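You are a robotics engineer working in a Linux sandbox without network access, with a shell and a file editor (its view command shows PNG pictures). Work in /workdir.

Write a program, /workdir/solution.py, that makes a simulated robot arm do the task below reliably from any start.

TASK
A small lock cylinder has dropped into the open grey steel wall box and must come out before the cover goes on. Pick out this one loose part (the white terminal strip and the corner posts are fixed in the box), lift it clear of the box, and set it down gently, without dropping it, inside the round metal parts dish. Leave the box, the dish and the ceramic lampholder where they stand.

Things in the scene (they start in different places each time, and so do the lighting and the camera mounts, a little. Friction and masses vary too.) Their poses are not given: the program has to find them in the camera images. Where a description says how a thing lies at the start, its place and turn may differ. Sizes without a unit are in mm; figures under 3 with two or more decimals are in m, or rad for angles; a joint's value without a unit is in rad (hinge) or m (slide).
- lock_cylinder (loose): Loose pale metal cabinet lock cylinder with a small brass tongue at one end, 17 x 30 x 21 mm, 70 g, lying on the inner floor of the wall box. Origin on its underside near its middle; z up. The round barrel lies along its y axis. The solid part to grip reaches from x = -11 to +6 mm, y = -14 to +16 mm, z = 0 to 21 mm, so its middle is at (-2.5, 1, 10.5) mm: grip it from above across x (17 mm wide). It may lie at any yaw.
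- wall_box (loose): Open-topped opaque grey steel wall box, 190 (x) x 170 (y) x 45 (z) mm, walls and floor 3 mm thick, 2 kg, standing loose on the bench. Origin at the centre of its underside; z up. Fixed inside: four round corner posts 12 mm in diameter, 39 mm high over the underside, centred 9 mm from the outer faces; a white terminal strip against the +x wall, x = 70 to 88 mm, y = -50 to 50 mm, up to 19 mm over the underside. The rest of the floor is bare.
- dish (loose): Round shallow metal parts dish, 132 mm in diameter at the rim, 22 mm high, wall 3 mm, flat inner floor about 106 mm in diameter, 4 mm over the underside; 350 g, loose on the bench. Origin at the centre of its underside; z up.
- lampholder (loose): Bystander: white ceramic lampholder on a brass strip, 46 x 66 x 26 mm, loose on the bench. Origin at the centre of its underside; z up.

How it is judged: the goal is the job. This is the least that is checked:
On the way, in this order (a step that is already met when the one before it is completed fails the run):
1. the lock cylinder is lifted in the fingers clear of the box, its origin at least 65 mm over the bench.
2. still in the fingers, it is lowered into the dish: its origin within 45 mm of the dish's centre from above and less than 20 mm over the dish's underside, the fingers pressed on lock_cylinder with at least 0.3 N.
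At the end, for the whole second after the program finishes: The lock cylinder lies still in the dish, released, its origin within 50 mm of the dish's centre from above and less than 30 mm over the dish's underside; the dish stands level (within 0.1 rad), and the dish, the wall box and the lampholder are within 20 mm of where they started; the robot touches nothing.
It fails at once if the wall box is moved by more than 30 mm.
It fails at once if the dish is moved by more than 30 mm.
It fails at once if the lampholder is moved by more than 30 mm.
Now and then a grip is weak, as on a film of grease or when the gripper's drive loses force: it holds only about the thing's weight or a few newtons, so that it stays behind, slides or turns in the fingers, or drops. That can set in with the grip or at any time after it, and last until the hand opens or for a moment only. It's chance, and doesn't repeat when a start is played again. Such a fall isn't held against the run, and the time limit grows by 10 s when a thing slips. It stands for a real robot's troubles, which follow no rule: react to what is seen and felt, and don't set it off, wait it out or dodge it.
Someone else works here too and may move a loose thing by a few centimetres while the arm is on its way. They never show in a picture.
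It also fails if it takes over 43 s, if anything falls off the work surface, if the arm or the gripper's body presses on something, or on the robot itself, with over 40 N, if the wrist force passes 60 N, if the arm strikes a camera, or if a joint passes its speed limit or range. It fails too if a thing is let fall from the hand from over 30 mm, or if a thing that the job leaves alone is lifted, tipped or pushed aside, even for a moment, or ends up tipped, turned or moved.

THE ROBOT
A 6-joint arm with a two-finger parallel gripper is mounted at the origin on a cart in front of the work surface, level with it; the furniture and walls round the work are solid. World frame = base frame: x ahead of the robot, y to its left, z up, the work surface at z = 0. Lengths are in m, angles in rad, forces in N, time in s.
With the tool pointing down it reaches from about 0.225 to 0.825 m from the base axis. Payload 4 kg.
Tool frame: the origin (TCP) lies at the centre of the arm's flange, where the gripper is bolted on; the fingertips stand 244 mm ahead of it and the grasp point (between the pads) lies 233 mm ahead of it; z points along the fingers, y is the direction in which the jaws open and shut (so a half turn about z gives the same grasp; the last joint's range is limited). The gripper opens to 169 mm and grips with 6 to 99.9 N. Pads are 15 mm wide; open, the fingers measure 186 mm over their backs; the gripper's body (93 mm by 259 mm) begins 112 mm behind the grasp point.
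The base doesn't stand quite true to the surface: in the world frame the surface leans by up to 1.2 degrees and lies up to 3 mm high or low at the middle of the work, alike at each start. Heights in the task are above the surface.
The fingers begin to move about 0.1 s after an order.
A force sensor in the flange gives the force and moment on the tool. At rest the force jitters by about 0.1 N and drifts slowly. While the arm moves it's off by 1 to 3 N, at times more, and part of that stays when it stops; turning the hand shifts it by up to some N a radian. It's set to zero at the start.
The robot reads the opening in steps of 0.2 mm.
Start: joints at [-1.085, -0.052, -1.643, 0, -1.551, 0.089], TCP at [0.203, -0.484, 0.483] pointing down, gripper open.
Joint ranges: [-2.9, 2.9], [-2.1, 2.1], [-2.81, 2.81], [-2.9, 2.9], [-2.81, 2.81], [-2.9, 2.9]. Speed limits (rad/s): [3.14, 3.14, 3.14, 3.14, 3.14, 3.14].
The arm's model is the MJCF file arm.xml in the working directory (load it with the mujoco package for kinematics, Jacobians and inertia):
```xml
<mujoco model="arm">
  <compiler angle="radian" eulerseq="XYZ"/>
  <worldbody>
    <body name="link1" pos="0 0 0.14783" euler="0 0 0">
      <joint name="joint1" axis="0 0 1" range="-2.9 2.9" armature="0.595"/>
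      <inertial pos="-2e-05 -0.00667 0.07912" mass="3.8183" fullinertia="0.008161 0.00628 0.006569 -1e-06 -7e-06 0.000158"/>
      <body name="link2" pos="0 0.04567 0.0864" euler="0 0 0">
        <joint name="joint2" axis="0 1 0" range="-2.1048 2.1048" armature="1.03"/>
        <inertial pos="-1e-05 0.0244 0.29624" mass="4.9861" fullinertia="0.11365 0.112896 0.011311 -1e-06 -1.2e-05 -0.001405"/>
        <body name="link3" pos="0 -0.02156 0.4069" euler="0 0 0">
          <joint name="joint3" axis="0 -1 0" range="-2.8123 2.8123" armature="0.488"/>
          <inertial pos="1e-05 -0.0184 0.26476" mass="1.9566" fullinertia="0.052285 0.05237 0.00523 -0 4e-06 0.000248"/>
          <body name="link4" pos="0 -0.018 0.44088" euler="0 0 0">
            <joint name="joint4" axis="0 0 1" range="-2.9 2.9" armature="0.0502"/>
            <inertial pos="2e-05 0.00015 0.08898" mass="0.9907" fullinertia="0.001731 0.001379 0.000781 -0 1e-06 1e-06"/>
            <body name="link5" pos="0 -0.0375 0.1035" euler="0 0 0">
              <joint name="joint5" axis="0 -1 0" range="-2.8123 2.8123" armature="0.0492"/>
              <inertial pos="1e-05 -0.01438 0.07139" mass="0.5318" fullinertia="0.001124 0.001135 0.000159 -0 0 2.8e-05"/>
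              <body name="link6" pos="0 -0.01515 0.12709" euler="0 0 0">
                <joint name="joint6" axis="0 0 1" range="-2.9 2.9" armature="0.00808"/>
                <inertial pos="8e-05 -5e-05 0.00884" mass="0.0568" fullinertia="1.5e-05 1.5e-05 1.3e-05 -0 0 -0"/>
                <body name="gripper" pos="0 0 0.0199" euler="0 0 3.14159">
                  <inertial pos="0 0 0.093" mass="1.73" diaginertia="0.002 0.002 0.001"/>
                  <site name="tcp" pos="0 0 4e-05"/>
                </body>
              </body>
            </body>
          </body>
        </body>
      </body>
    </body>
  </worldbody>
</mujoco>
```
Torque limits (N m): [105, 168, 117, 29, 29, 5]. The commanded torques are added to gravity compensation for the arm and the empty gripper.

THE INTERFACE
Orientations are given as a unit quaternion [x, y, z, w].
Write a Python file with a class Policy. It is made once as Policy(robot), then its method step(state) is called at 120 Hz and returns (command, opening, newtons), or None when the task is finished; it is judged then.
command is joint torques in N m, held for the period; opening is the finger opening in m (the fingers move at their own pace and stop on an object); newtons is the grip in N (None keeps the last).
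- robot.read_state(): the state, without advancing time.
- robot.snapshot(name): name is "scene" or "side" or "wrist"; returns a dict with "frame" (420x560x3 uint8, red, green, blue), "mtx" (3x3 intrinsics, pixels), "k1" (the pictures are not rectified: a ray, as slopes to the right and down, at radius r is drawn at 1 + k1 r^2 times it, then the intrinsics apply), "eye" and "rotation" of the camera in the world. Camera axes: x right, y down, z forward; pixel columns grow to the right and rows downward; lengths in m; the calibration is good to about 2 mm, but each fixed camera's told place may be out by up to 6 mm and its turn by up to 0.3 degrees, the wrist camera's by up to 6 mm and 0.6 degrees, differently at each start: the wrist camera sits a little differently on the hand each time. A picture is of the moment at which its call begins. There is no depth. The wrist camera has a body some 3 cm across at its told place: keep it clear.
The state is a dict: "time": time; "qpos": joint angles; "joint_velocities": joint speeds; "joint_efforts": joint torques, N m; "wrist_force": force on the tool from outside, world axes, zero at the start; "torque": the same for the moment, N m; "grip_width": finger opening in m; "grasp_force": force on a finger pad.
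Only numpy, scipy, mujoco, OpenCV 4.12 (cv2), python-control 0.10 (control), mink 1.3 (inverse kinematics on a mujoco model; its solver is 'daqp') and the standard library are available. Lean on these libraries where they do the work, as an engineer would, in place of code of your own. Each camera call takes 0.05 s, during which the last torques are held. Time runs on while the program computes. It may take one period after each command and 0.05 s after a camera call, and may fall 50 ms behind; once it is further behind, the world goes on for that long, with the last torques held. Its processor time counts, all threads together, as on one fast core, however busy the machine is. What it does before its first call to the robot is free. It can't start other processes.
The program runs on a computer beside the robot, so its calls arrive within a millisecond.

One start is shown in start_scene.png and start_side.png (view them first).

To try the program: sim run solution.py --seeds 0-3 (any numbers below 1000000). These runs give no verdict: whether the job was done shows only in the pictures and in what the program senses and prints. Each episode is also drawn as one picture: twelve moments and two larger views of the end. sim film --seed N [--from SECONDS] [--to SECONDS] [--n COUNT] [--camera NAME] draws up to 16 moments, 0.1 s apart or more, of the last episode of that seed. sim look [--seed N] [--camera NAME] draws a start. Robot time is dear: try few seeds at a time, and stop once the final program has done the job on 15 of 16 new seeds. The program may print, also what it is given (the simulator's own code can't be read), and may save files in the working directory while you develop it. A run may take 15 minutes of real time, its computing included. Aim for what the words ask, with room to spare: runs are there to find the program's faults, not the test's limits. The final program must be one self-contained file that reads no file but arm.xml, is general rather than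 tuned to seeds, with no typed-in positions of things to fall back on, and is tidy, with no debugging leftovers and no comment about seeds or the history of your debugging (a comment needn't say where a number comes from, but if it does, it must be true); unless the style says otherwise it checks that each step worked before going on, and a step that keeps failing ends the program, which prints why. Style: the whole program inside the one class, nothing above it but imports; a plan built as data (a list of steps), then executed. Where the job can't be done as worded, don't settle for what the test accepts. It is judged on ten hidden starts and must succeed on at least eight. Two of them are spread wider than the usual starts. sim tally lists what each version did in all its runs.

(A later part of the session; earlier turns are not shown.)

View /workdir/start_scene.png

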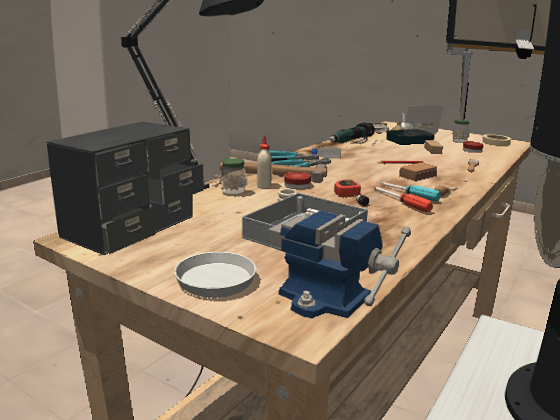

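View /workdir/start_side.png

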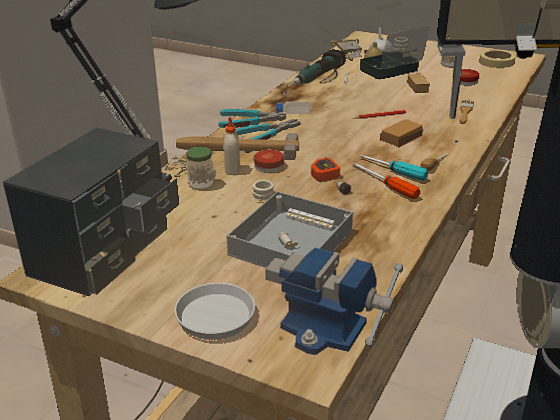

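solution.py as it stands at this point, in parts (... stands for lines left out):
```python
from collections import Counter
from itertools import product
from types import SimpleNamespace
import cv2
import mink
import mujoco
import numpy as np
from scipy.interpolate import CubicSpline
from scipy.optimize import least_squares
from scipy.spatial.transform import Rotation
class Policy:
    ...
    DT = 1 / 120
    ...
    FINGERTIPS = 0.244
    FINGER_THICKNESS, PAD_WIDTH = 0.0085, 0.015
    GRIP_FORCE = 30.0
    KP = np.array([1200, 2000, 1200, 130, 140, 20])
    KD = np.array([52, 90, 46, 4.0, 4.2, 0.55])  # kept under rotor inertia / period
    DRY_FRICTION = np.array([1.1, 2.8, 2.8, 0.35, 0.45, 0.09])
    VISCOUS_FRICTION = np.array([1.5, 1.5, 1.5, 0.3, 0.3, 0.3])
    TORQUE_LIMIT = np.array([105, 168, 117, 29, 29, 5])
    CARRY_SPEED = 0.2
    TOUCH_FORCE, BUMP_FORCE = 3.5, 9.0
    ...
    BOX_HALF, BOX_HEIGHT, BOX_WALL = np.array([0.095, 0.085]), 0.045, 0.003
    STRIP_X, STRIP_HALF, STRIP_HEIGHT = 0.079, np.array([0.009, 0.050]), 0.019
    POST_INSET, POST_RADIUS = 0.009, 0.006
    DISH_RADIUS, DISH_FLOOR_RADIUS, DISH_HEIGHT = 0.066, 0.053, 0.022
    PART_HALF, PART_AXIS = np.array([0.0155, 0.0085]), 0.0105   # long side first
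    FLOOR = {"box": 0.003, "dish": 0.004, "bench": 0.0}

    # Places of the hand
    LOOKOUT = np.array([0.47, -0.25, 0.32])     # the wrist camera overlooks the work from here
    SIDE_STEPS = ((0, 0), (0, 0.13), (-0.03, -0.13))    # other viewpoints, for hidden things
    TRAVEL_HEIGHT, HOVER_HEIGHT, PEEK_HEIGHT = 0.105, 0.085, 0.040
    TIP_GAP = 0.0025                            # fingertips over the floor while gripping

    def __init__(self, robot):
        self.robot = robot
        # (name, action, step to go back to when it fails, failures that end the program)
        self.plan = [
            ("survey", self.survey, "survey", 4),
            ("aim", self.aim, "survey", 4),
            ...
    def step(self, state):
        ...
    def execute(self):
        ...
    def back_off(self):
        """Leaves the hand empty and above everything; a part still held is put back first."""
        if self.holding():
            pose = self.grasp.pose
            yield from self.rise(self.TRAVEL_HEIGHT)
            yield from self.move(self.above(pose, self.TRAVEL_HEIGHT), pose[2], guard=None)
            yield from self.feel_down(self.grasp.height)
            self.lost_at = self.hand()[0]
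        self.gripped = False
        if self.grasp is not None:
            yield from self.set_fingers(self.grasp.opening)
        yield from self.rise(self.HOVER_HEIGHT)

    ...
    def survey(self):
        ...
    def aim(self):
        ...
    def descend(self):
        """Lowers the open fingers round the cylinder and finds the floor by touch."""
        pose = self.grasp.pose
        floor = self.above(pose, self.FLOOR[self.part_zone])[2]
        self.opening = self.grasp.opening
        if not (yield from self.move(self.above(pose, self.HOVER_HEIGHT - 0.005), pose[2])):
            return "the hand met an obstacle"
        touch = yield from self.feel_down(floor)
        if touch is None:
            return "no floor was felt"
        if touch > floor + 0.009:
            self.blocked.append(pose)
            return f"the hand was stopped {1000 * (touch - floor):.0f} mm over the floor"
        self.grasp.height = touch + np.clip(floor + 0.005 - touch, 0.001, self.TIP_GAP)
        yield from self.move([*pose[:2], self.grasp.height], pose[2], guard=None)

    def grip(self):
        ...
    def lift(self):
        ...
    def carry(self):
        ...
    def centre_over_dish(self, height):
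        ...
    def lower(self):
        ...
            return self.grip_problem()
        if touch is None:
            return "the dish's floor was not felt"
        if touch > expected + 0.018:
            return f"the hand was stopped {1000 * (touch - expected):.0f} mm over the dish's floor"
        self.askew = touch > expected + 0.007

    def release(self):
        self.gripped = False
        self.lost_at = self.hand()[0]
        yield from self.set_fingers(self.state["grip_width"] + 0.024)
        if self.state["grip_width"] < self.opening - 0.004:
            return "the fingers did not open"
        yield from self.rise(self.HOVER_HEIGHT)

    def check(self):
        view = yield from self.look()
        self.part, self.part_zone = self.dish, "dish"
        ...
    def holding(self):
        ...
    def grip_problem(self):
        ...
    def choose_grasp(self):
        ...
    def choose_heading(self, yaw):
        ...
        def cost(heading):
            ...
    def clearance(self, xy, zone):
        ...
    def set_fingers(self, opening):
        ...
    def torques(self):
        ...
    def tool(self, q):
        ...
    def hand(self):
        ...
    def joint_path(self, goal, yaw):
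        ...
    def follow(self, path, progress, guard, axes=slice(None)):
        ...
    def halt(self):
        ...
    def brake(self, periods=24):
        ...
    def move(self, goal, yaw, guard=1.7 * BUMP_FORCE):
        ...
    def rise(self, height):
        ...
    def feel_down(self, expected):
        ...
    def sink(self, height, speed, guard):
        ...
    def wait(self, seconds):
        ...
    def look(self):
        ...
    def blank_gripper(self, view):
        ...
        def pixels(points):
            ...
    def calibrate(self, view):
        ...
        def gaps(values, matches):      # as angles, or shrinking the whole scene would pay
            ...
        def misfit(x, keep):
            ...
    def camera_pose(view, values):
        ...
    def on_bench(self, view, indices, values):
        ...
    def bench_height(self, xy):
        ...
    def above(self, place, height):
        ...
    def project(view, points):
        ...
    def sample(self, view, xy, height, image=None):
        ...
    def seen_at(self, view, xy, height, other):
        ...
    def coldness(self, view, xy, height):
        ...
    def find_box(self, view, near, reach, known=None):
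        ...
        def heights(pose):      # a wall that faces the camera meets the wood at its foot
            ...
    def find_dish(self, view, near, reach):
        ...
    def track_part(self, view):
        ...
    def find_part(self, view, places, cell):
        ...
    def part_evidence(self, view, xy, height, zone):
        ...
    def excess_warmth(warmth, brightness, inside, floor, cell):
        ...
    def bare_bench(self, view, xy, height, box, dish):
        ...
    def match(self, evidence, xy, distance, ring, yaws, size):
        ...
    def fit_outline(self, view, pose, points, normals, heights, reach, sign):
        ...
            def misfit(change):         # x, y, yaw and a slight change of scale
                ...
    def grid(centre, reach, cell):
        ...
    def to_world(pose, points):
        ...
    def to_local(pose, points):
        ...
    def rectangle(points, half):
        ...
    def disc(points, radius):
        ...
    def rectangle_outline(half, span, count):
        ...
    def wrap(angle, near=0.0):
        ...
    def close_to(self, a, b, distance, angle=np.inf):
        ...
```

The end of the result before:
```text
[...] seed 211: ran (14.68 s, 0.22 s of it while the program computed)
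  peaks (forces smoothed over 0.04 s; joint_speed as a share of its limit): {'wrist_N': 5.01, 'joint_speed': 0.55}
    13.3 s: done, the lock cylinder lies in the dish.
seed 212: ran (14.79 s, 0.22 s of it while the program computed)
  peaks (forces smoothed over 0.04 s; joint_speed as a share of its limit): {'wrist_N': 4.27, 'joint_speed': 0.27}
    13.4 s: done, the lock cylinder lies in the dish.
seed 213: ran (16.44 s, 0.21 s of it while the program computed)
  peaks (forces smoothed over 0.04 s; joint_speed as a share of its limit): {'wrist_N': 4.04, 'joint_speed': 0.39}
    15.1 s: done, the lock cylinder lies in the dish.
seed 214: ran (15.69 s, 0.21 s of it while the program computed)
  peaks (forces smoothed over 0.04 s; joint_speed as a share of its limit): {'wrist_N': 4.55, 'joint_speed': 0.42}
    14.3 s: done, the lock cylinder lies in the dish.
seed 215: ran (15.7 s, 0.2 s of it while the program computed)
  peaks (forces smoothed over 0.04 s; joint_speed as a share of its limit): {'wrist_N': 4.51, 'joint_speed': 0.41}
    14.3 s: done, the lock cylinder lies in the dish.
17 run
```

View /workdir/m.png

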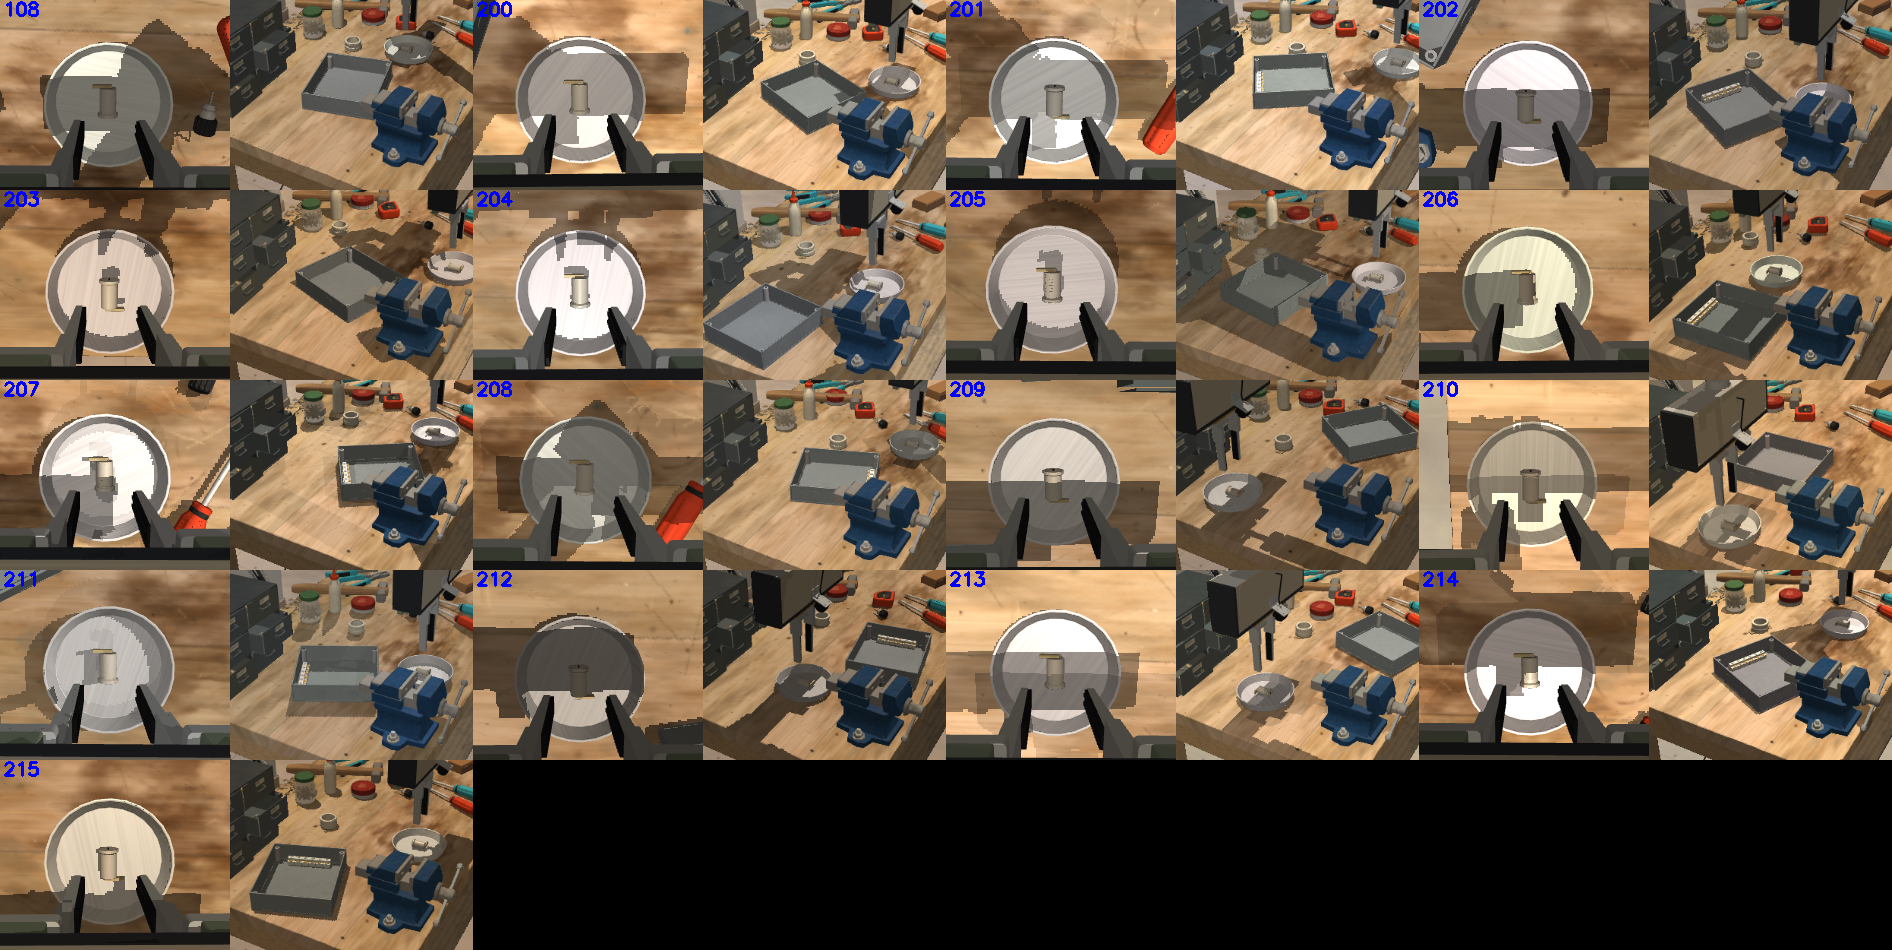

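```bash
cd /workdir; rm -rf d1.py d2.py d3.py dbg.py m.png m2.png dev final.txt __pycache__; grep -n -i -e seed -e debug -e pickle solution.py; ls; sim tally | tail -25
```

```text
arm.xml
pics
solution.py
start_scene.png
start_side.png
versions 1-7: 10 runs
version 8, d1.py: 1 runs, on seeds 3; peak wrist force 4 N, highest fall 39 mm, largest shift of a thing to be left alone 0 mm
version 9, d2.py: 2 runs, on seeds 6-7; peak wrist force 17 N, highest fall 81 mm, largest shift of a thing to be left alone 0 mm
version 10, d3.py: 1 runs, on seeds 8; peak wrist force 4 N, highest fall 62 mm, largest shift of a thing to be left alone 0 mm
version 11, dbg.py: 12 runs, on seeds 6,10-20; peak wrist force 6 N, highest fall 0 mm, largest shift of a thing to be left alone 0 mm
version 12, d1.py: 1 runs, on seeds 21; peak wrist force 4 N, highest fall 0 mm, largest shift of a thing to be left alone 0 mm
version 13, d2.py: 1 runs, on seeds 7; peak wrist force 4 N, highest fall 62 mm, largest shift of a thing to be left alone 0 mm
version 14, d3.py: 2 runs, on seeds 22-23; peak wrist force 4 N, highest fall 64 mm, largest shift of a thing to be left alone 0 mm
version 15, d1.py: 1 runs, on seeds 24; peak wrist force 5 N, highest fall 0 mm, largest shift of a thing to be left alone 0 mm
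version 16, d2.py: 1 runs, on seeds 25; peak wrist force 8 N, highest fall 0 mm, largest shift of a thing to be left alone 0 mm
version 17, solution.py: 16 runs, on seeds 100-115; peak wrist force 11 N, highest fall 0 mm, largest shift of a thing to be left alone 10 mm
version 18, dbg.py: 3 runs, on seeds 102,108,114; peak wrist force 4 N, highest fall 0 mm, largest shift of a thing to be left alone 0 mm
version 19, solution.py as it stands: 17 runs, on seeds 108,200-215; peak wrist force 5 N, highest fall 0 mm, largest shift of a thing to be left alone 0 mm
```

```bash
cd /workdir; python - <<'E'
import cv2,glob,numpy as np
T=[]
for s in range(100,116):
    p=sorted(glob.glob(f'pics/film_*_{s}.png'),key=lambda f:int(f.split('_')[1]))[0];im=cv2.imread(p)
    a,b=im[:225,:300],im[450:675,900:1200];g=lambda x:cv2.cvtColor(x[85:170,75:225],6)
    d=cv2.resize(np.dstack([g(b),g(b),g(a)]),None,fx=3.2,fy=3.2,interpolation=cv2.INTER_CUBIC);cv2.putText(d,str(s),(3,18),0,.7,(0,255,0),2);T.append(d)
cv2.imwrite('/tmp/m.png',np.vstack([np.hstack(T[i:i+4]) for i in range(0,16,4)]))
E
```

View /tmp/m.png

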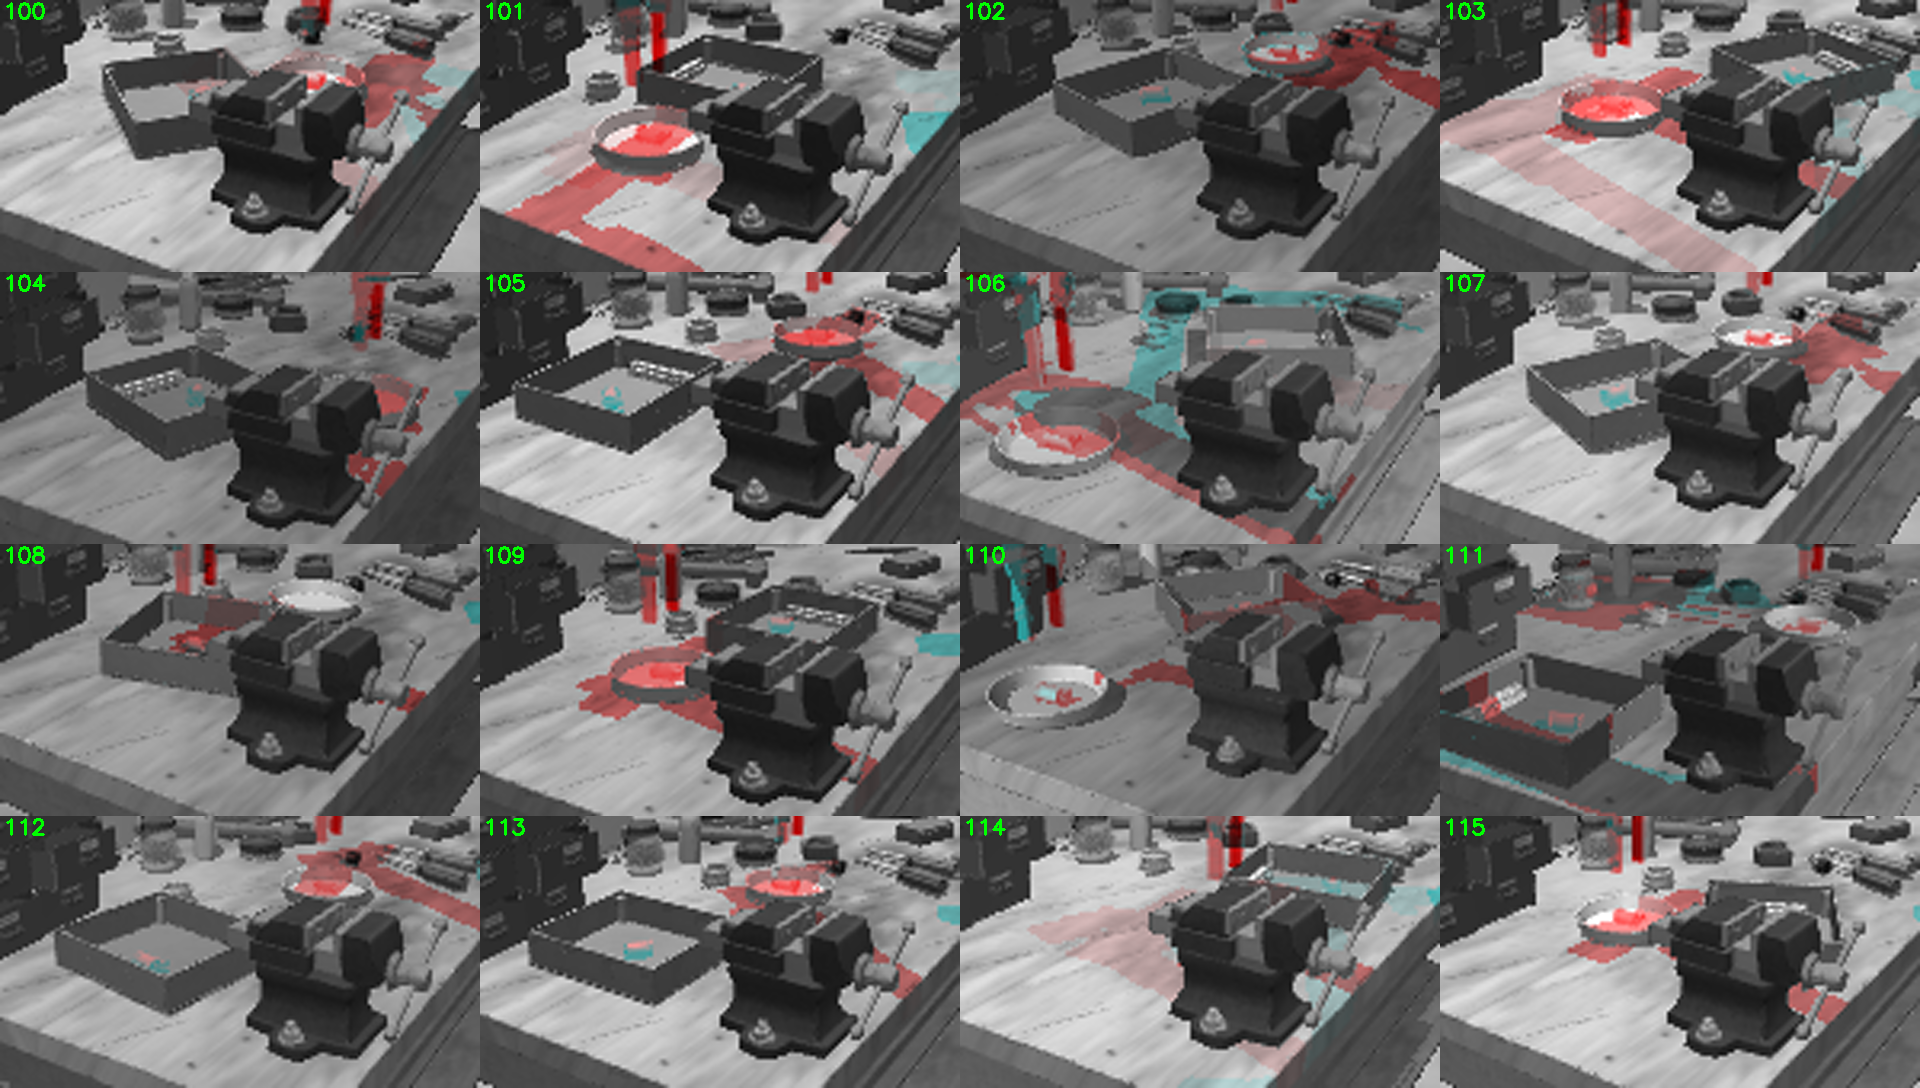

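```bash
cd /workdir; ls pics/film_*_102.png pics/film_*_114.png; python - <<'E'
import cv2,glob,numpy as np
R=[];W=[]
for p in sorted(glob.glob('pics/film_*_102.png'),key=lambda f:int(f.split('_')[1])):
    im=cv2.imread(p);F=[im[225*(k//4):225*(k//4+1),300*(k%4):300*(k%4+1)] for k in range(12)]
    print(p,[int(np.abs(f[102:110,163:192].astype(int)-F[0][102:110,163:192]).mean()) for f in F])
    R.append(np.hstack([cv2.resize(np.clip(F[k][55:120,155:205]*1.6,0,255).astype(np.uint8),None,fx=5,fy=5,interpolation=cv2.INTER_CUBIC) for k in(0,3,5,6,7,8,9,10)]));W.append(im[675:1000,:600])
for p in sorted(glob.glob('pics/film_*_114.png'),key=lambda f:int(f.split('_')[1])): W.append(cv2.imread(p)[675:1000,:600])
ov=lambda a,b:cv2.resize(np.dstack([cv2.cvtColor(b,6)]*2+[cv2.cvtColor(a,6)]),(1000,542))
cv2.imwrite('/tmp/m.png',np.vstack(R+[np.hstack([ov(*W[:2]),ov(*W[2:4])])]))
E
```

View /tmp/m.png

```text
pics/film_48_102.png
pics/film_48_114.png
pics/film_51_102.png
pics/film_51_114.png
pics/film_48_102.png [0, 0, 0, 5, 0, 0, 9, 15, 20, 25, 26, 26]
pics/film_51_102.png [0, 0, 5, 5, 0, 0, 7, 16, 20, 24, 19, 19]
```

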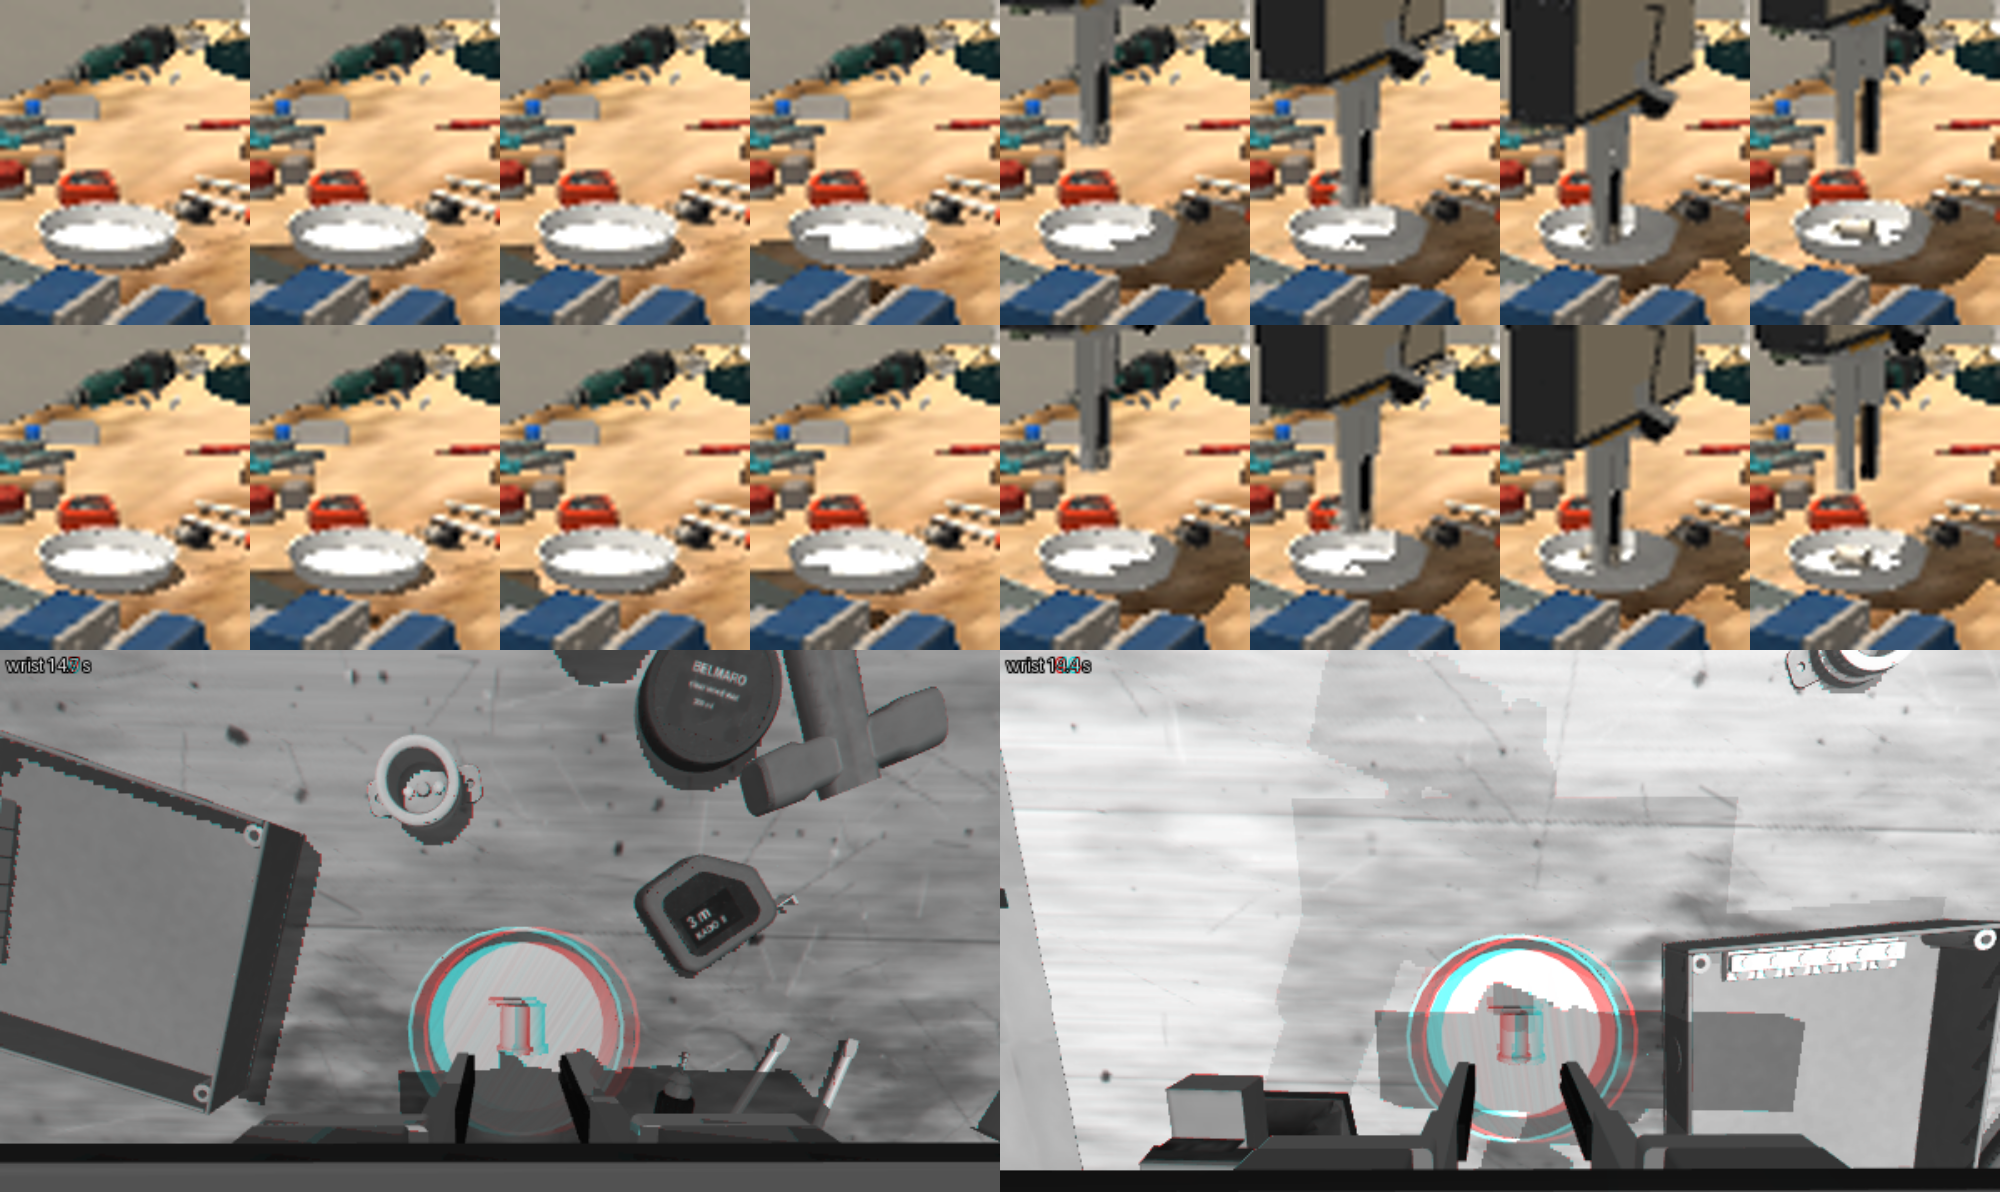

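```bash
cd /workdir; cat > /tmp/tail.py <<'E'

_B=Policy
class Policy(_B):
    slack=False
    def lower(s):
        s.slack=True; r=yield from super().lower(); return r
    def release(s):
        s.slack=False; d=s.dish.copy(); r=yield from super().release(); s.d=d; return r
    def check(s):
        r=yield from super().check(); print('dish shift mm',((s.dish-s.d)[:2]*1e3).round(1)); return r
    def step(s,st):
        r=super().step(st)
        if r and s.slack and s.hand()[0][2]<s.above(s.dish,.004+s.grasp.over_floor+.001)[2]: r=(r[0],.0178,r[2])
        return r
E
cat solution.py /tmp/tail.py > t_old.py
python - <<'E'
s=open('solution.py').read()
a='''    def release(self):
        self.gripped = False
        self.lost_at = self.hand()[0]
'''
assert a in s
s=s.replace(a,'''    def release(self):
        """Eases off first: a fingertip resting on the dish would drag it along as it opens."""
        self.gripped = False
        self.lost_at, yaw = self.hand()
        yield from self.move(self.lost_at + [0, 0, self.EASE_OFF], yaw, guard=None)
''')
a="while gripping\n"
assert s.count(a)==1
s=s.replace(a,a+"    EASE_OFF = 0.0012                           # rise that unloads a touch\n")
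open('solution.py','w').write(s)
E
cat solution.py /tmp/tail.py > t_new.py; (sim run t_old.py --seeds 102; sim run t_new.py --seeds 102,114) | grep -v -e drawn -e printed; sim tally | tail -2
```

```text
seed 102: ran (14.77 s, 0.18 s of it while the program computed)
  peaks (forces smoothed over 0.04 s; joint_speed as a share of its limit): {'wrist_N': 9.08, 'joint_speed': 0.27}
    dish shift mm [ -0.2 -10.1]
    13.4 s: done, the lock cylinder lies in the dish.
1 run
seed 102: ran (15.05 s, 0.2 s of it while the program computed)
  peaks (forces smoothed over 0.04 s; joint_speed as a share of its limit): {'wrist_N': 4.58, 'joint_speed': 0.27}
    dish shift mm [-0.1 -6.9]
    13.7 s: done, the lock cylinder lies in the dish.
seed 114: ran (15.14 s, 0.19 s of it while the program computed)
  peaks (forces smoothed over 0.04 s; joint_speed as a share of its limit): {'wrist_N': 4.25, 'joint_speed': 0.41}
    dish shift mm [-0. -0.]
    13.8 s: done, the lock cylinder lies in the dish.
2 run
version 21, t_new.py: 2 runs, on seeds 102,114; peak wrist force 5 N, highest fall 0 mm, largest shift of a thing to be left alone 7 mm
The program as it stands hasn't run.
```

```bash
cd /workdir; cat >> /tmp/tail.py <<'E'
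_C=Policy
class Policy(_C):
    n=0
    def step(s,st):
        r=super().step(st); s.n+=1
        if s.dish is not None and st['time']>10 and s.n%4==0:
            T=s.tool(np.array(st['qpos'])).as_matrix(); z=(T[:3,3]+.244*T[:3,2])[2]-s.above(s.dish,.004)[2]
            if z<.004: print('%.2f z %.2f ref %.2f'%(st['time'],z*1e3,(s.hand()[0][2]-s.above(s.dish,.004)[2])*1e3),st['wrist_force'].round(1),round(st['grip_width']*1e3,1),round(st['grasp_force'],1))
        return r
E
cat solution.py /tmp/tail.py > t_new.py; sim run t_new.py --seeds 102
```

```text
seed 102: ran (15.05 s, 0.2 s of it while the program computed)
  peaks (forces smoothed over 0.04 s; joint_speed as a share of its limit): {'wrist_N': 4.58, 'joint_speed': 0.27}
  printed:
    12.03 z 3.85 ref 3.83 [ 0.  -0.6  0.1] 16.8 29.8
    12.06 z 3.31 ref 3.33 [-0.7 -0.9  0.2] 16.8 29.8
    12.09 z 2.81 ref 2.82 [-0.6 -0.8  0.3] 16.8 29.8
    12.12 z 2.30 ref 2.32 [ 0.1 -0.9  0.4] 16.8 29.8
    12.16 z 1.82 ref 1.82 [ 0.3 -1.4  0.4] 16.8 29.8
    12.19 z 1.32 ref 1.31 [ 0.6 -1.1  0.9] 17.4 0.0
    12.22 z 0.88 ref 0.81 [ 0.5 -1.1  1. ] 17.6 0.0
    12.26 z 0.48 ref 0.31 [ 0.2 -0.7  1.2] 17.6 0.0
    12.29 z 0.04 ref -0.20 [ 0.4 -0.5  1.6] 17.8 0.5
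    12.32 z 0.04 ref -0.01 [-0.1 -0.4  3.2] 17.8 1.0
    12.36 z 0.00 ref 0.07 [-0.3 -0.7  4.4] 17.8 2.0
    12.39 z 0.05 ref 0.26 [ 0.1 -0.7  2.7] 17.8 1.0
    12.43 z 0.08 ref 0.55 [-0.  -0.9  3.1] 17.0 11.9
    12.46 z 0.08 ref 0.85 [-0.2 -0.8  2.7] 16.8 29.9
    12.49 z 0.10 ref 1.08 [ 0.  -0.5  2.4] 16.8 29.9
    12.53 z 0.11 ref 1.18 [ 0.3 -0.5  2.1] 16.8 29.9
    12.56 z 0.10 ref 1.19 [ 0.  -0.8  2.1] 16.8 29.9
    12.59 z 0.08 ref 1.19 [ 0.1 -0.3  2.2] 16.8 29.9
    12.62 z 0.10 ref 1.19 [ 0.  -0.4  2.1] 16.8 29.9
    12.66 z 0.11 ref 1.19 [-0.1 -0.5  2.2] 16.8 29.9
    12.69 z 0.09 ref 1.19 [0.6 1.3 2.7] 19.7 1.3
    12.72 z 0.11 ref 1.19 [0.9 0.  3. ] 25.5 1.0
    12.76 z 0.16 ref 1.19 [-2.   0.5  3.9] 32.3 1.4
    12.79 z 0.19 ref 1.19 [-0.1 -0.1  3.6] 36.4 1.2
    12.82 z 0.21 ref 1.19 [0.4 2.  3.7] 38.7 1.6
    12.86 z 0.26 ref 1.19 [0.4 0.8 2.7] 39.7 0.9
    12.89 z 0.29 ref 1.22 [0.2 0.6 1.7] 40.2 0.4
    12.93 z 0.61 ref 1.56 [ 0.5  0.5 -0.3] 40.6 0.0
    12.96 z 1.83 ref 2.51 [-0.4 -0.  -1.7] 40.6 0.0
    dish shift mm [-0.1 -6.9]
    13.7 s: done, the lock cylinder lies in the dish.
seed 102 drawn, picture: /workdir/pics/film_72_102.png
1 run
```

```bash
cd /workdir; python - <<'E'
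s=open('solution.py').read()
def rep(a,b):
    global s
    assert s.count(a)==1,a
    s=s.replace(a,b)
rep('''        self.lost_at, yaw = self.hand()
        yield from self.move(self.lost_at + [0, 0, self.EASE_OFF], yaw, guard=None)
''','''        self.lost_at = self.hand()[0]
        yield from self.ease_off(self.EASE_OFF)
''')
rep("EASE_OFF = 0.0012 ","EASE_OFF = 0.0008 ")
rep("TIP_GAP = 0.0025 ","TIP_GAP = 0.002  ")
rep('''        self.grasp.height = touch + np.clip(floor + 0.005 - touch, 0.001, self.TIP_GAP)
        yield from self.move([*pose[:2], self.grasp.height], pose[2], guard=None)
''','''        yield from self.ease_off(np.clip(floor + 0.005 - touch, self.EASE_OFF, self.TIP_GAP))
        self.grasp.height = self.hand()[0][2]
''')
rep('''            yield from self.feel_down(self.grasp.height)
''','''            yield from self.feel_down(self.grasp.height)
            yield from self.ease_off(self.EASE_OFF)
''')
rep("    def wait(",'''    def ease_off(self, rise, duration=0.6):
        """Creeps up until the joints report the rise; stiction would swallow so small a move."""
        position, yaw = self.hand()
        goal = self.tool(self.q_ref).translation()[2] + rise
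        path = self.joint_path(position + [0, 0, rise + 0.005], yaw)
        for s in np.linspace(0, 1, round(duration / self.DT)):
            self.q_ref, self.qd_ref = path(s), path(s, 1) / duration
            yield
            if self.tool(np.array(self.state["qpos"])).translation()[2] > goal:
                break
        self.halt()

    def wait(''')
open('solution.py','w').write(s)
E
cat solution.py /tmp/tail.py > t_new.py; sim run t_new.py --seeds 102,114 | grep -v drawn; sim tally | tail -2
```

```text
seed 102: ran (14.87 s, 0.2 s of it while the program computed)
  peaks (forces smoothed over 0.04 s; joint_speed as a share of its limit): {'wrist_N': 2.69, 'joint_speed': 0.27}
  printed:
    12.03 z 3.53 ref 3.51 [ 0.  -0.6  0.1] 16.8 29.7
    12.06 z 2.99 ref 3.00 [-0.7 -0.9  0.2] 16.8 29.7
    12.09 z 2.48 ref 2.50 [-0.6 -0.9  0.3] 16.8 29.7
    12.12 z 2.35 ref 2.42 [-0.1 -0.7  3.4] 16.8 29.7
    12.16 z 2.35 ref 2.74 [-0.2 -1.   3.4] 16.8 29.7
    12.19 z 2.31 ref 3.07 [ 0.3 -1.   1.7] 17.4 0.5
    12.22 z 2.24 ref 3.40 [ 0.5 -1.5  0.6] 17.2 1.0
    12.26 z 2.32 ref 3.73 [ 0.1 -1.1  0.5] 16.8 29.8
    12.29 z 2.39 ref 4.05 [ 0.4 -0.5  0.2] 16.8 29.8
    12.32 z 2.60 ref 4.38 [-0.4 -0.9 -0.7] 16.8 29.8
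    12.36 z 2.89 ref 4.71 [-0.4 -1.5 -0.3] 16.8 29.8
    12.39 z 3.31 ref 3.20 [-0.5 -0.7  1. ] 16.8 29.8
    12.43 z 3.26 ref 3.20 [ 0.9 -1.3  0.1] 16.8 29.8
    12.46 z 3.14 ref 3.20 [-0.3  0.3 -0.7] 16.8 29.8
    12.49 z 3.33 ref 3.20 [-0.2  0.   1.5] 17.2 5.5
    12.53 z 3.20 ref 3.20 [ 0.2 -0.4 -0.8] 20.9 0.0
    12.56 z 3.29 ref 3.20 [-0.7 -0.1  0.9] 27.1 0.0
    12.59 z 3.23 ref 3.20 [-0.1  0.3  1. ] 33.5 0.0
    12.62 z 3.23 ref 3.20 [-0.5  0.5 -0. ] 37.3 0.0
    12.66 z 3.30 ref 3.20 [ 0.7 -0.7  0.9] 38.9 0.0
    12.69 z 3.25 ref 3.20 [-0.4  0.4  0.5] 40.0 0.0
    12.72 z 3.26 ref 3.27 [ 0.1 -0.3  0.8] 40.4 0.0
    12.76 z 3.30 ref 3.74 [ 0.1 -0.3  0.1] 40.6 0.0
    12.79 z 3.75 ref 4.90 [ 0.  -1.  -0.7] 40.6 0.0
    dish shift mm [0.1 0.1]
    13.5 s: done, the lock cylinder lies in the dish.
seed 114: ran (15.07 s, 0.17 s of it while the program computed)
  peaks (forces smoothed over 0.04 s; joint_speed as a share of its limit): {'wrist_N': 3.13, 'joint_speed': 0.41}
  printed:
    12.03 z 3.74 ref 3.72 [-2.5  4.2  0.4] 16.8 29.9
    12.07 z 3.25 ref 3.21 [-2.2  4.8 -0.1] 16.8 29.9
    12.10 z 2.74 ref 2.71 [-1.8  4.2 -0.2] 16.8 29.9
    12.13 z 2.21 ref 2.21 [-2.   4.8 -0.2] 16.8 29.9
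    12.17 z 1.71 ref 1.70 [-2.2  4.3 -0.7] 16.8 29.9
    12.20 z 1.23 ref 1.20 [-2.1  4.9 -0. ] 17.0 10.6
    12.23 z 0.84 ref 0.70 [-1.8  5.1  0.7] 17.4 0.0
    12.27 z 0.41 ref 0.20 [-1.5  4.7  0.8] 17.6 0.0
    12.30 z -0.07 ref -0.31 [-1.8  4.6  1.1] 17.8 0.0
    12.33 z -0.63 ref -0.81 [-2.   4.7  0.9] 17.8 0.0
    12.37 z -1.02 ref -1.02 [-2.4  5.1  7.6] 17.8 4.4
    12.40 z -0.90 ref -0.69 [-2.1  4.8  1.7] 17.8 0.1
    12.43 z -0.90 ref -0.37 [-1.9  4.2  2. ] 17.8 0.4
    12.47 z -0.87 ref -0.04 [-2.1  3.8  0.2] 17.8 0.0
    12.50 z -0.77 ref 0.29 [-2.   3.8  0.1] 16.8 30.0
    12.53 z -0.58 ref 0.61 [-2.8  4.5 -0.8] 16.8 30.0
    12.57 z -0.29 ref 0.94 [-3.2  4.7 -0.5] 16.8 30.0
    12.60 z -0.09 ref -0.20 [-3.1  4.6  0.8] 16.8 30.0
    12.63 z -0.25 ref -0.20 [-3.2  4.7 -1.4] 16.8 30.0
    12.67 z -0.12 ref -0.20 [-3.1  4.9  0.7] 16.8 30.0
    12.70 z -0.21 ref -0.20 [-2.9  4.4 -0.4] 18.6 0.0
    12.73 z -0.09 ref -0.20 [-2.3  4.1  1.1] 23.8 0.0
    12.77 z -0.22 ref -0.20 [-3.1  4.4 -0.3] 30.6 0.0
    12.80 z -0.14 ref -0.20 [-2.4  4.6  0.8] 35.8 0.0
    12.83 z -0.19 ref -0.20 [-2.9  4.1 -0.1] 38.3 0.0
    12.87 z -0.16 ref -0.20 [-2.8  4.6  0.4] 39.5 0.0
    12.90 z -0.16 ref -0.19 [-2.7  4.6  0.8] 40.2 0.0
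    12.93 z -0.17 ref 0.04 [-3.   4.6  0.6] 40.4 0.0
    12.97 z 0.17 ref 0.83 [-1.1  4.3 -0.7] 40.6 0.0
    13.00 z 1.40 ref 2.42 [-1.4  4.8 -1.9] 40.8 0.0
    13.03 z 3.84 ref 4.95 [-3.   3.8 -2.2] 40.8 0.0
    dish shift mm [0. 0.]
    13.7 s: done, the lock cylinder lies in the dish.
2 run
version 23, t_new.py: 2 runs, on seeds 102,114; peak wrist force 3 N, highest fall 0 mm, largest shift of a thing to be left alone 0 mm
The program as it stands hasn't run.
```

```bash
cd /workdir; rm -f t_old.py t_new.py; sim run solution.py --seeds 300-315 | tee /tmp/final.txt | grep -v -e drawn -e printed; sim tally | tail -1; python - <<'E'
import re,cv2,numpy as np
T=[]
for s,p in re.findall(r'seed (\d+) drawn, picture: (\S+)',open('/tmp/final.txt').read()):
    im=cv2.imread(p)[675:];a=np.hstack([im[130:320,200:430],cv2.resize(im[120:370,720:1040],(243,190))]);cv2.putText(a,s,(3,15),0,.6,(255,0,0),2);T.append(a)
cv2.imwrite('/tmp/m.png',np.vstack([np.hstack(T[i:i+4]) for i in range(0,len(T),4)]))
E
```

View /tmp/m.png

```text
seed 300: ran (15.22 s, 0.21 s of it while the program computed)
  peaks (forces smoothed over 0.04 s; joint_speed as a share of its limit): {'wrist_N': 3.83, 'joint_speed': 0.38}
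    13.9 s: done, the lock cylinder lies in the dish.
seed 301: ran (15.17 s, 0.22 s of it while the program computed)
  peaks (forces smoothed over 0.04 s; joint_speed as a share of its limit): {'wrist_N': 2.91, 'joint_speed': 0.53}
    13.8 s: done, the lock cylinder lies in the dish.
seed 302: ran (16.61 s, 0.2 s of it while the program computed)
  peaks (forces smoothed over 0.04 s; joint_speed as a share of its limit): {'wrist_N': 2.82, 'joint_speed': 0.55}
    15.3 s: done, the lock cylinder lies in the dish.
seed 303: ran (15.74 s, 0.23 s of it while the program computed)
  peaks (forces smoothed over 0.04 s; joint_speed as a share of its limit): {'wrist_N': 2.85, 'joint_speed': 0.27}
    14.4 s: done, the lock cylinder lies in the dish.
seed 304: ran (15.62 s, 0.2 s of it while the program computed)
  peaks (forces smoothed over 0.04 s; joint_speed as a share of its limit): {'wrist_N': 2.91, 'joint_speed': 0.27}
    14.3 s: done, the lock cylinder lies in the dish.
seed 305: ran (15.37 s, 0.17 s of it while the program computed)
  peaks (forces smoothed over 0.04 s; joint_speed as a share of its limit): {'wrist_N': 2.68, 'joint_speed': 0.54}
    14.0 s: done, the lock cylinder lies in the dish.
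seed 306: ran (15.55 s, 0.23 s of it while the program computed)
  peaks (forces smoothed over 0.04 s; joint_speed as a share of its limit): {'wrist_N': 2.98, 'joint_speed': 0.27}
    14.2 s: done, the lock cylinder lies in the dish.
seed 307: ran (14.89 s, 0.22 s of it while the program computed)
  peaks (forces smoothed over 0.04 s; joint_speed as a share of its limit): {'wrist_N': 2.6, 'joint_speed': 0.46}
    13.5 s: done, the lock cylinder lies in the dish.
seed 308: ran (14.89 s, 0.19 s of it while the program computed)
  peaks (forces smoothed over 0.04 s; joint_speed as a share of its limit): {'wrist_N': 2.88, 'joint_speed': 0.27}
    13.5 s: done, the lock cylinder lies in the dish.
seed 309: ran (14.62 s, 0.19 s of it while the program computed)
  peaks (forces smoothed over 0.04 s; joint_speed as a share of its limit): {'wrist_N': 2.96, 'joint_speed': 0.27}
    13.3 s: done, the lock cylinder lies in the dish.
seed 310: ran (15.46 s, 0.2 s of it while the program computed)
  peaks (forces smoothed over 0.04 s; joint_speed as a share of its limit): {'wrist_N': 4.52, 'joint_speed': 0.55}
    14.1 s: done, the lock cylinder lies in the dish.
seed 311: ran (19.51 s, 0.21 s of it while the program computed)
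  peaks (forces smoothed over 0.04 s; joint_speed as a share of its limit): {'wrist_N': 6.9, 'joint_speed': 0.55}
    6.0 s: descend failed: the hand was stopped 27 mm over the floor
    18.2 s: done, the lock cylinder lies in the dish.
seed 312: ran (15.66 s, 0.2 s of it while the program computed)
  peaks (forces smoothed over 0.04 s; joint_speed as a share of its limit): {'wrist_N': 2.71, 'joint_speed': 0.55}
    14.3 s: done, the lock cylinder lies in the dish.
seed 313: ran (19.4 s, 0.18 s of it while the program computed)
  peaks (forces smoothed over 0.04 s; joint_speed as a share of its limit): {'wrist_N': 3.0, 'joint_speed': 0.45}
    7.0 s: grip failed: the grip is only 6.1 N
    18.1 s: done, the lock cylinder lies in the dish.
seed 314: ran (15.39 s, 0.21 s of it while the program computed)
  peaks (forces smoothed over 0.04 s; joint_speed as a share of its limit): {'wrist_N': 4.46, 'joint_speed': 0.27}
    14.0 s: done, the lock cylinder lies in the dish.
seed 315: ran (15.86 s, 0.19 s of it while the program computed)
  peaks (forces smoothed over 0.04 s; joint_speed as a share of its limit): {'wrist_N': 2.99, 'joint_speed': 0.27}
    14.5 s: done, the lock cylinder lies in the dish.
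16 run
version 24, solution.py as it stands: 16 runs, on seeds 300-315; peak wrist force 7 N, highest fall 0 mm, largest shift of a thing to be left alone 0 mm
```

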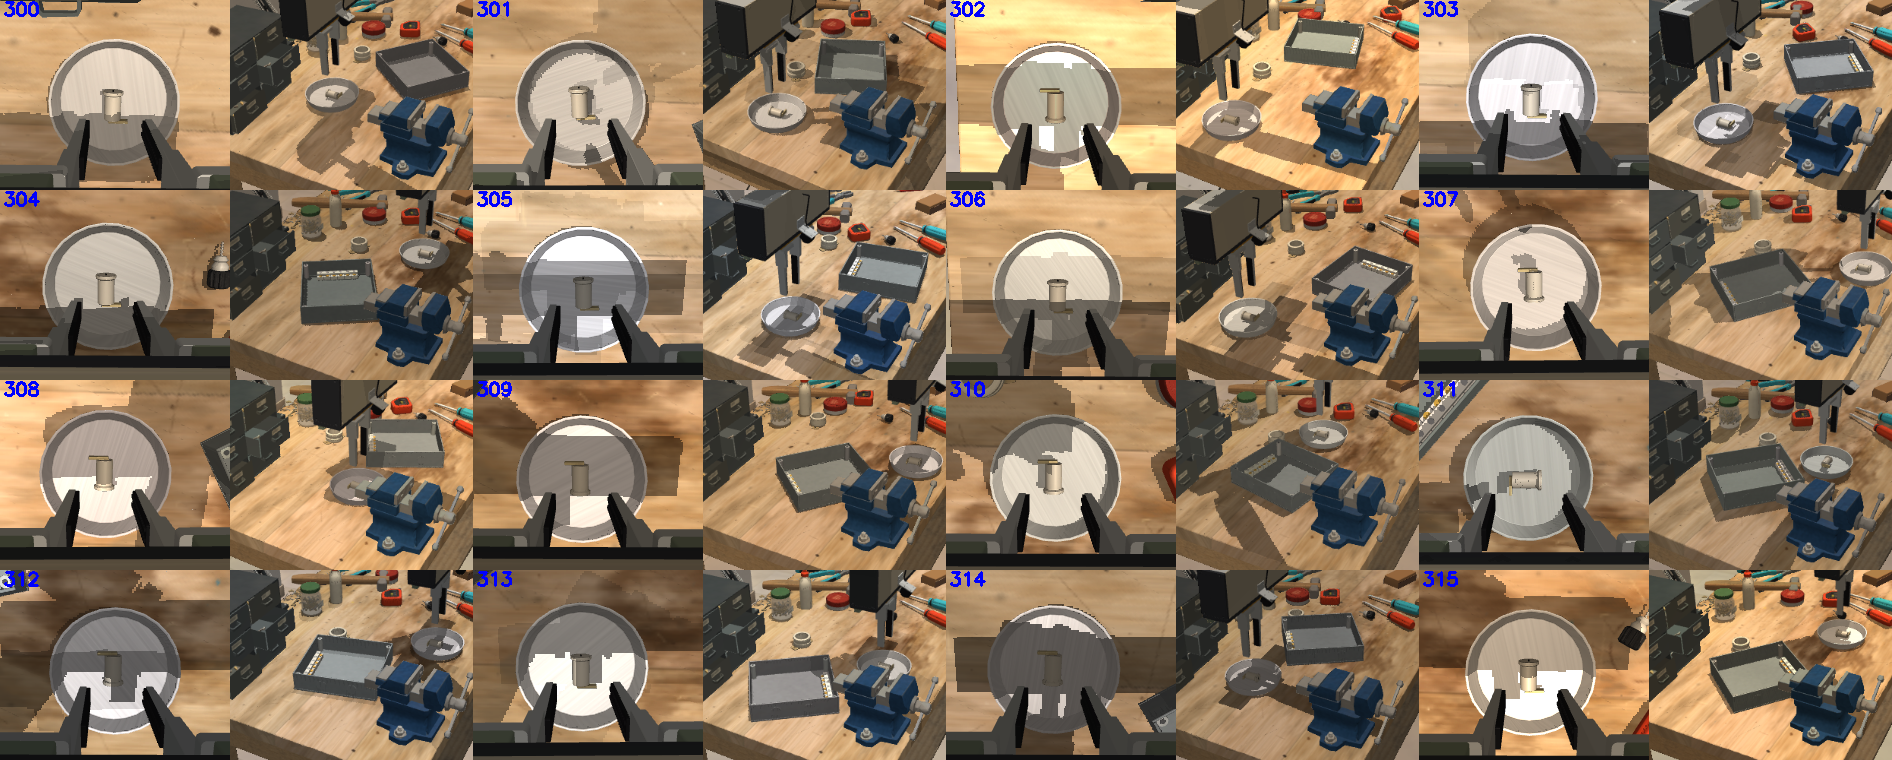

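```bash
cd /workdir; p=$(sim film --seed 311 --from 5.9 --to 10 --n 4 --camera side | sed 's/picture: //'); cp $p /tmp/f.png; rm -rf __pycache__; ls
```

View /tmp/f.png

```text
arm.xml
pics
solution.py
start_scene.png
start_side.png
```

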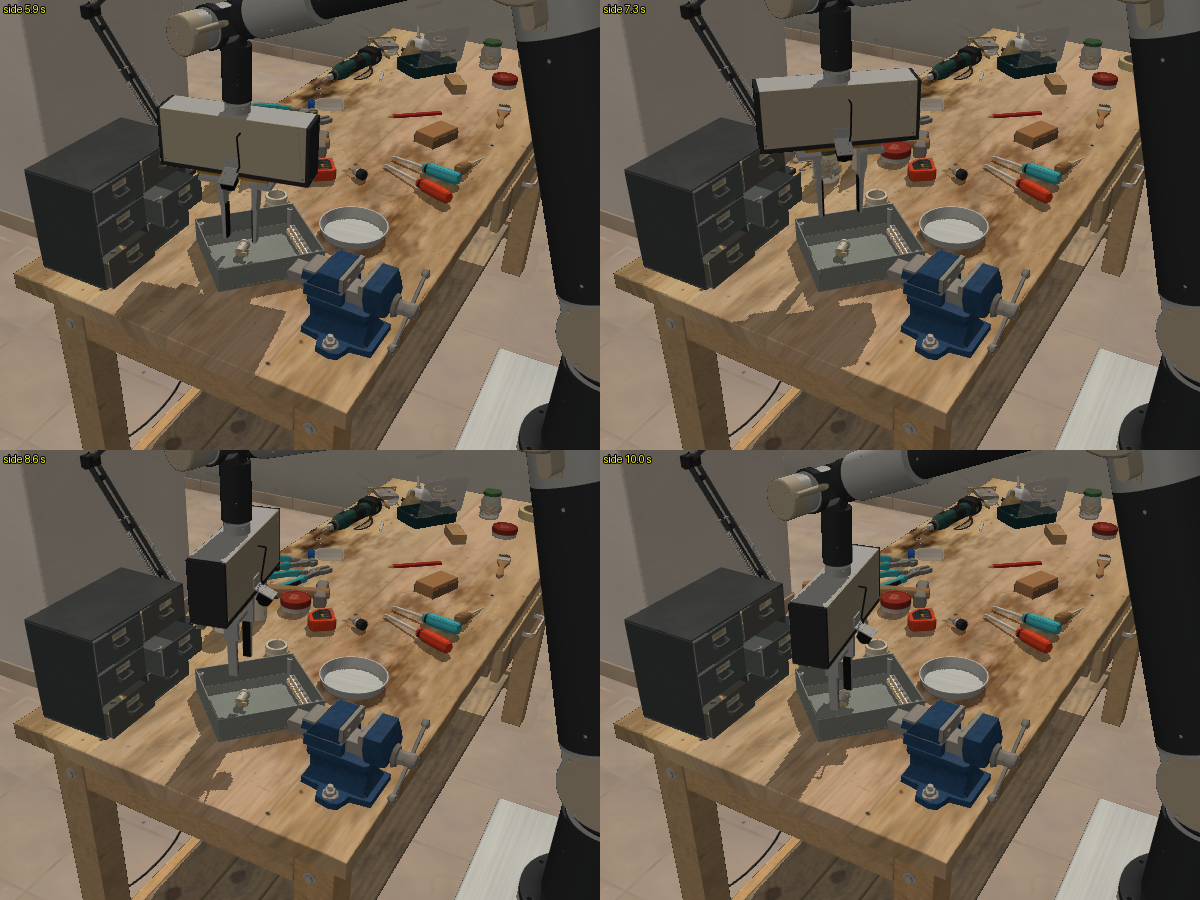

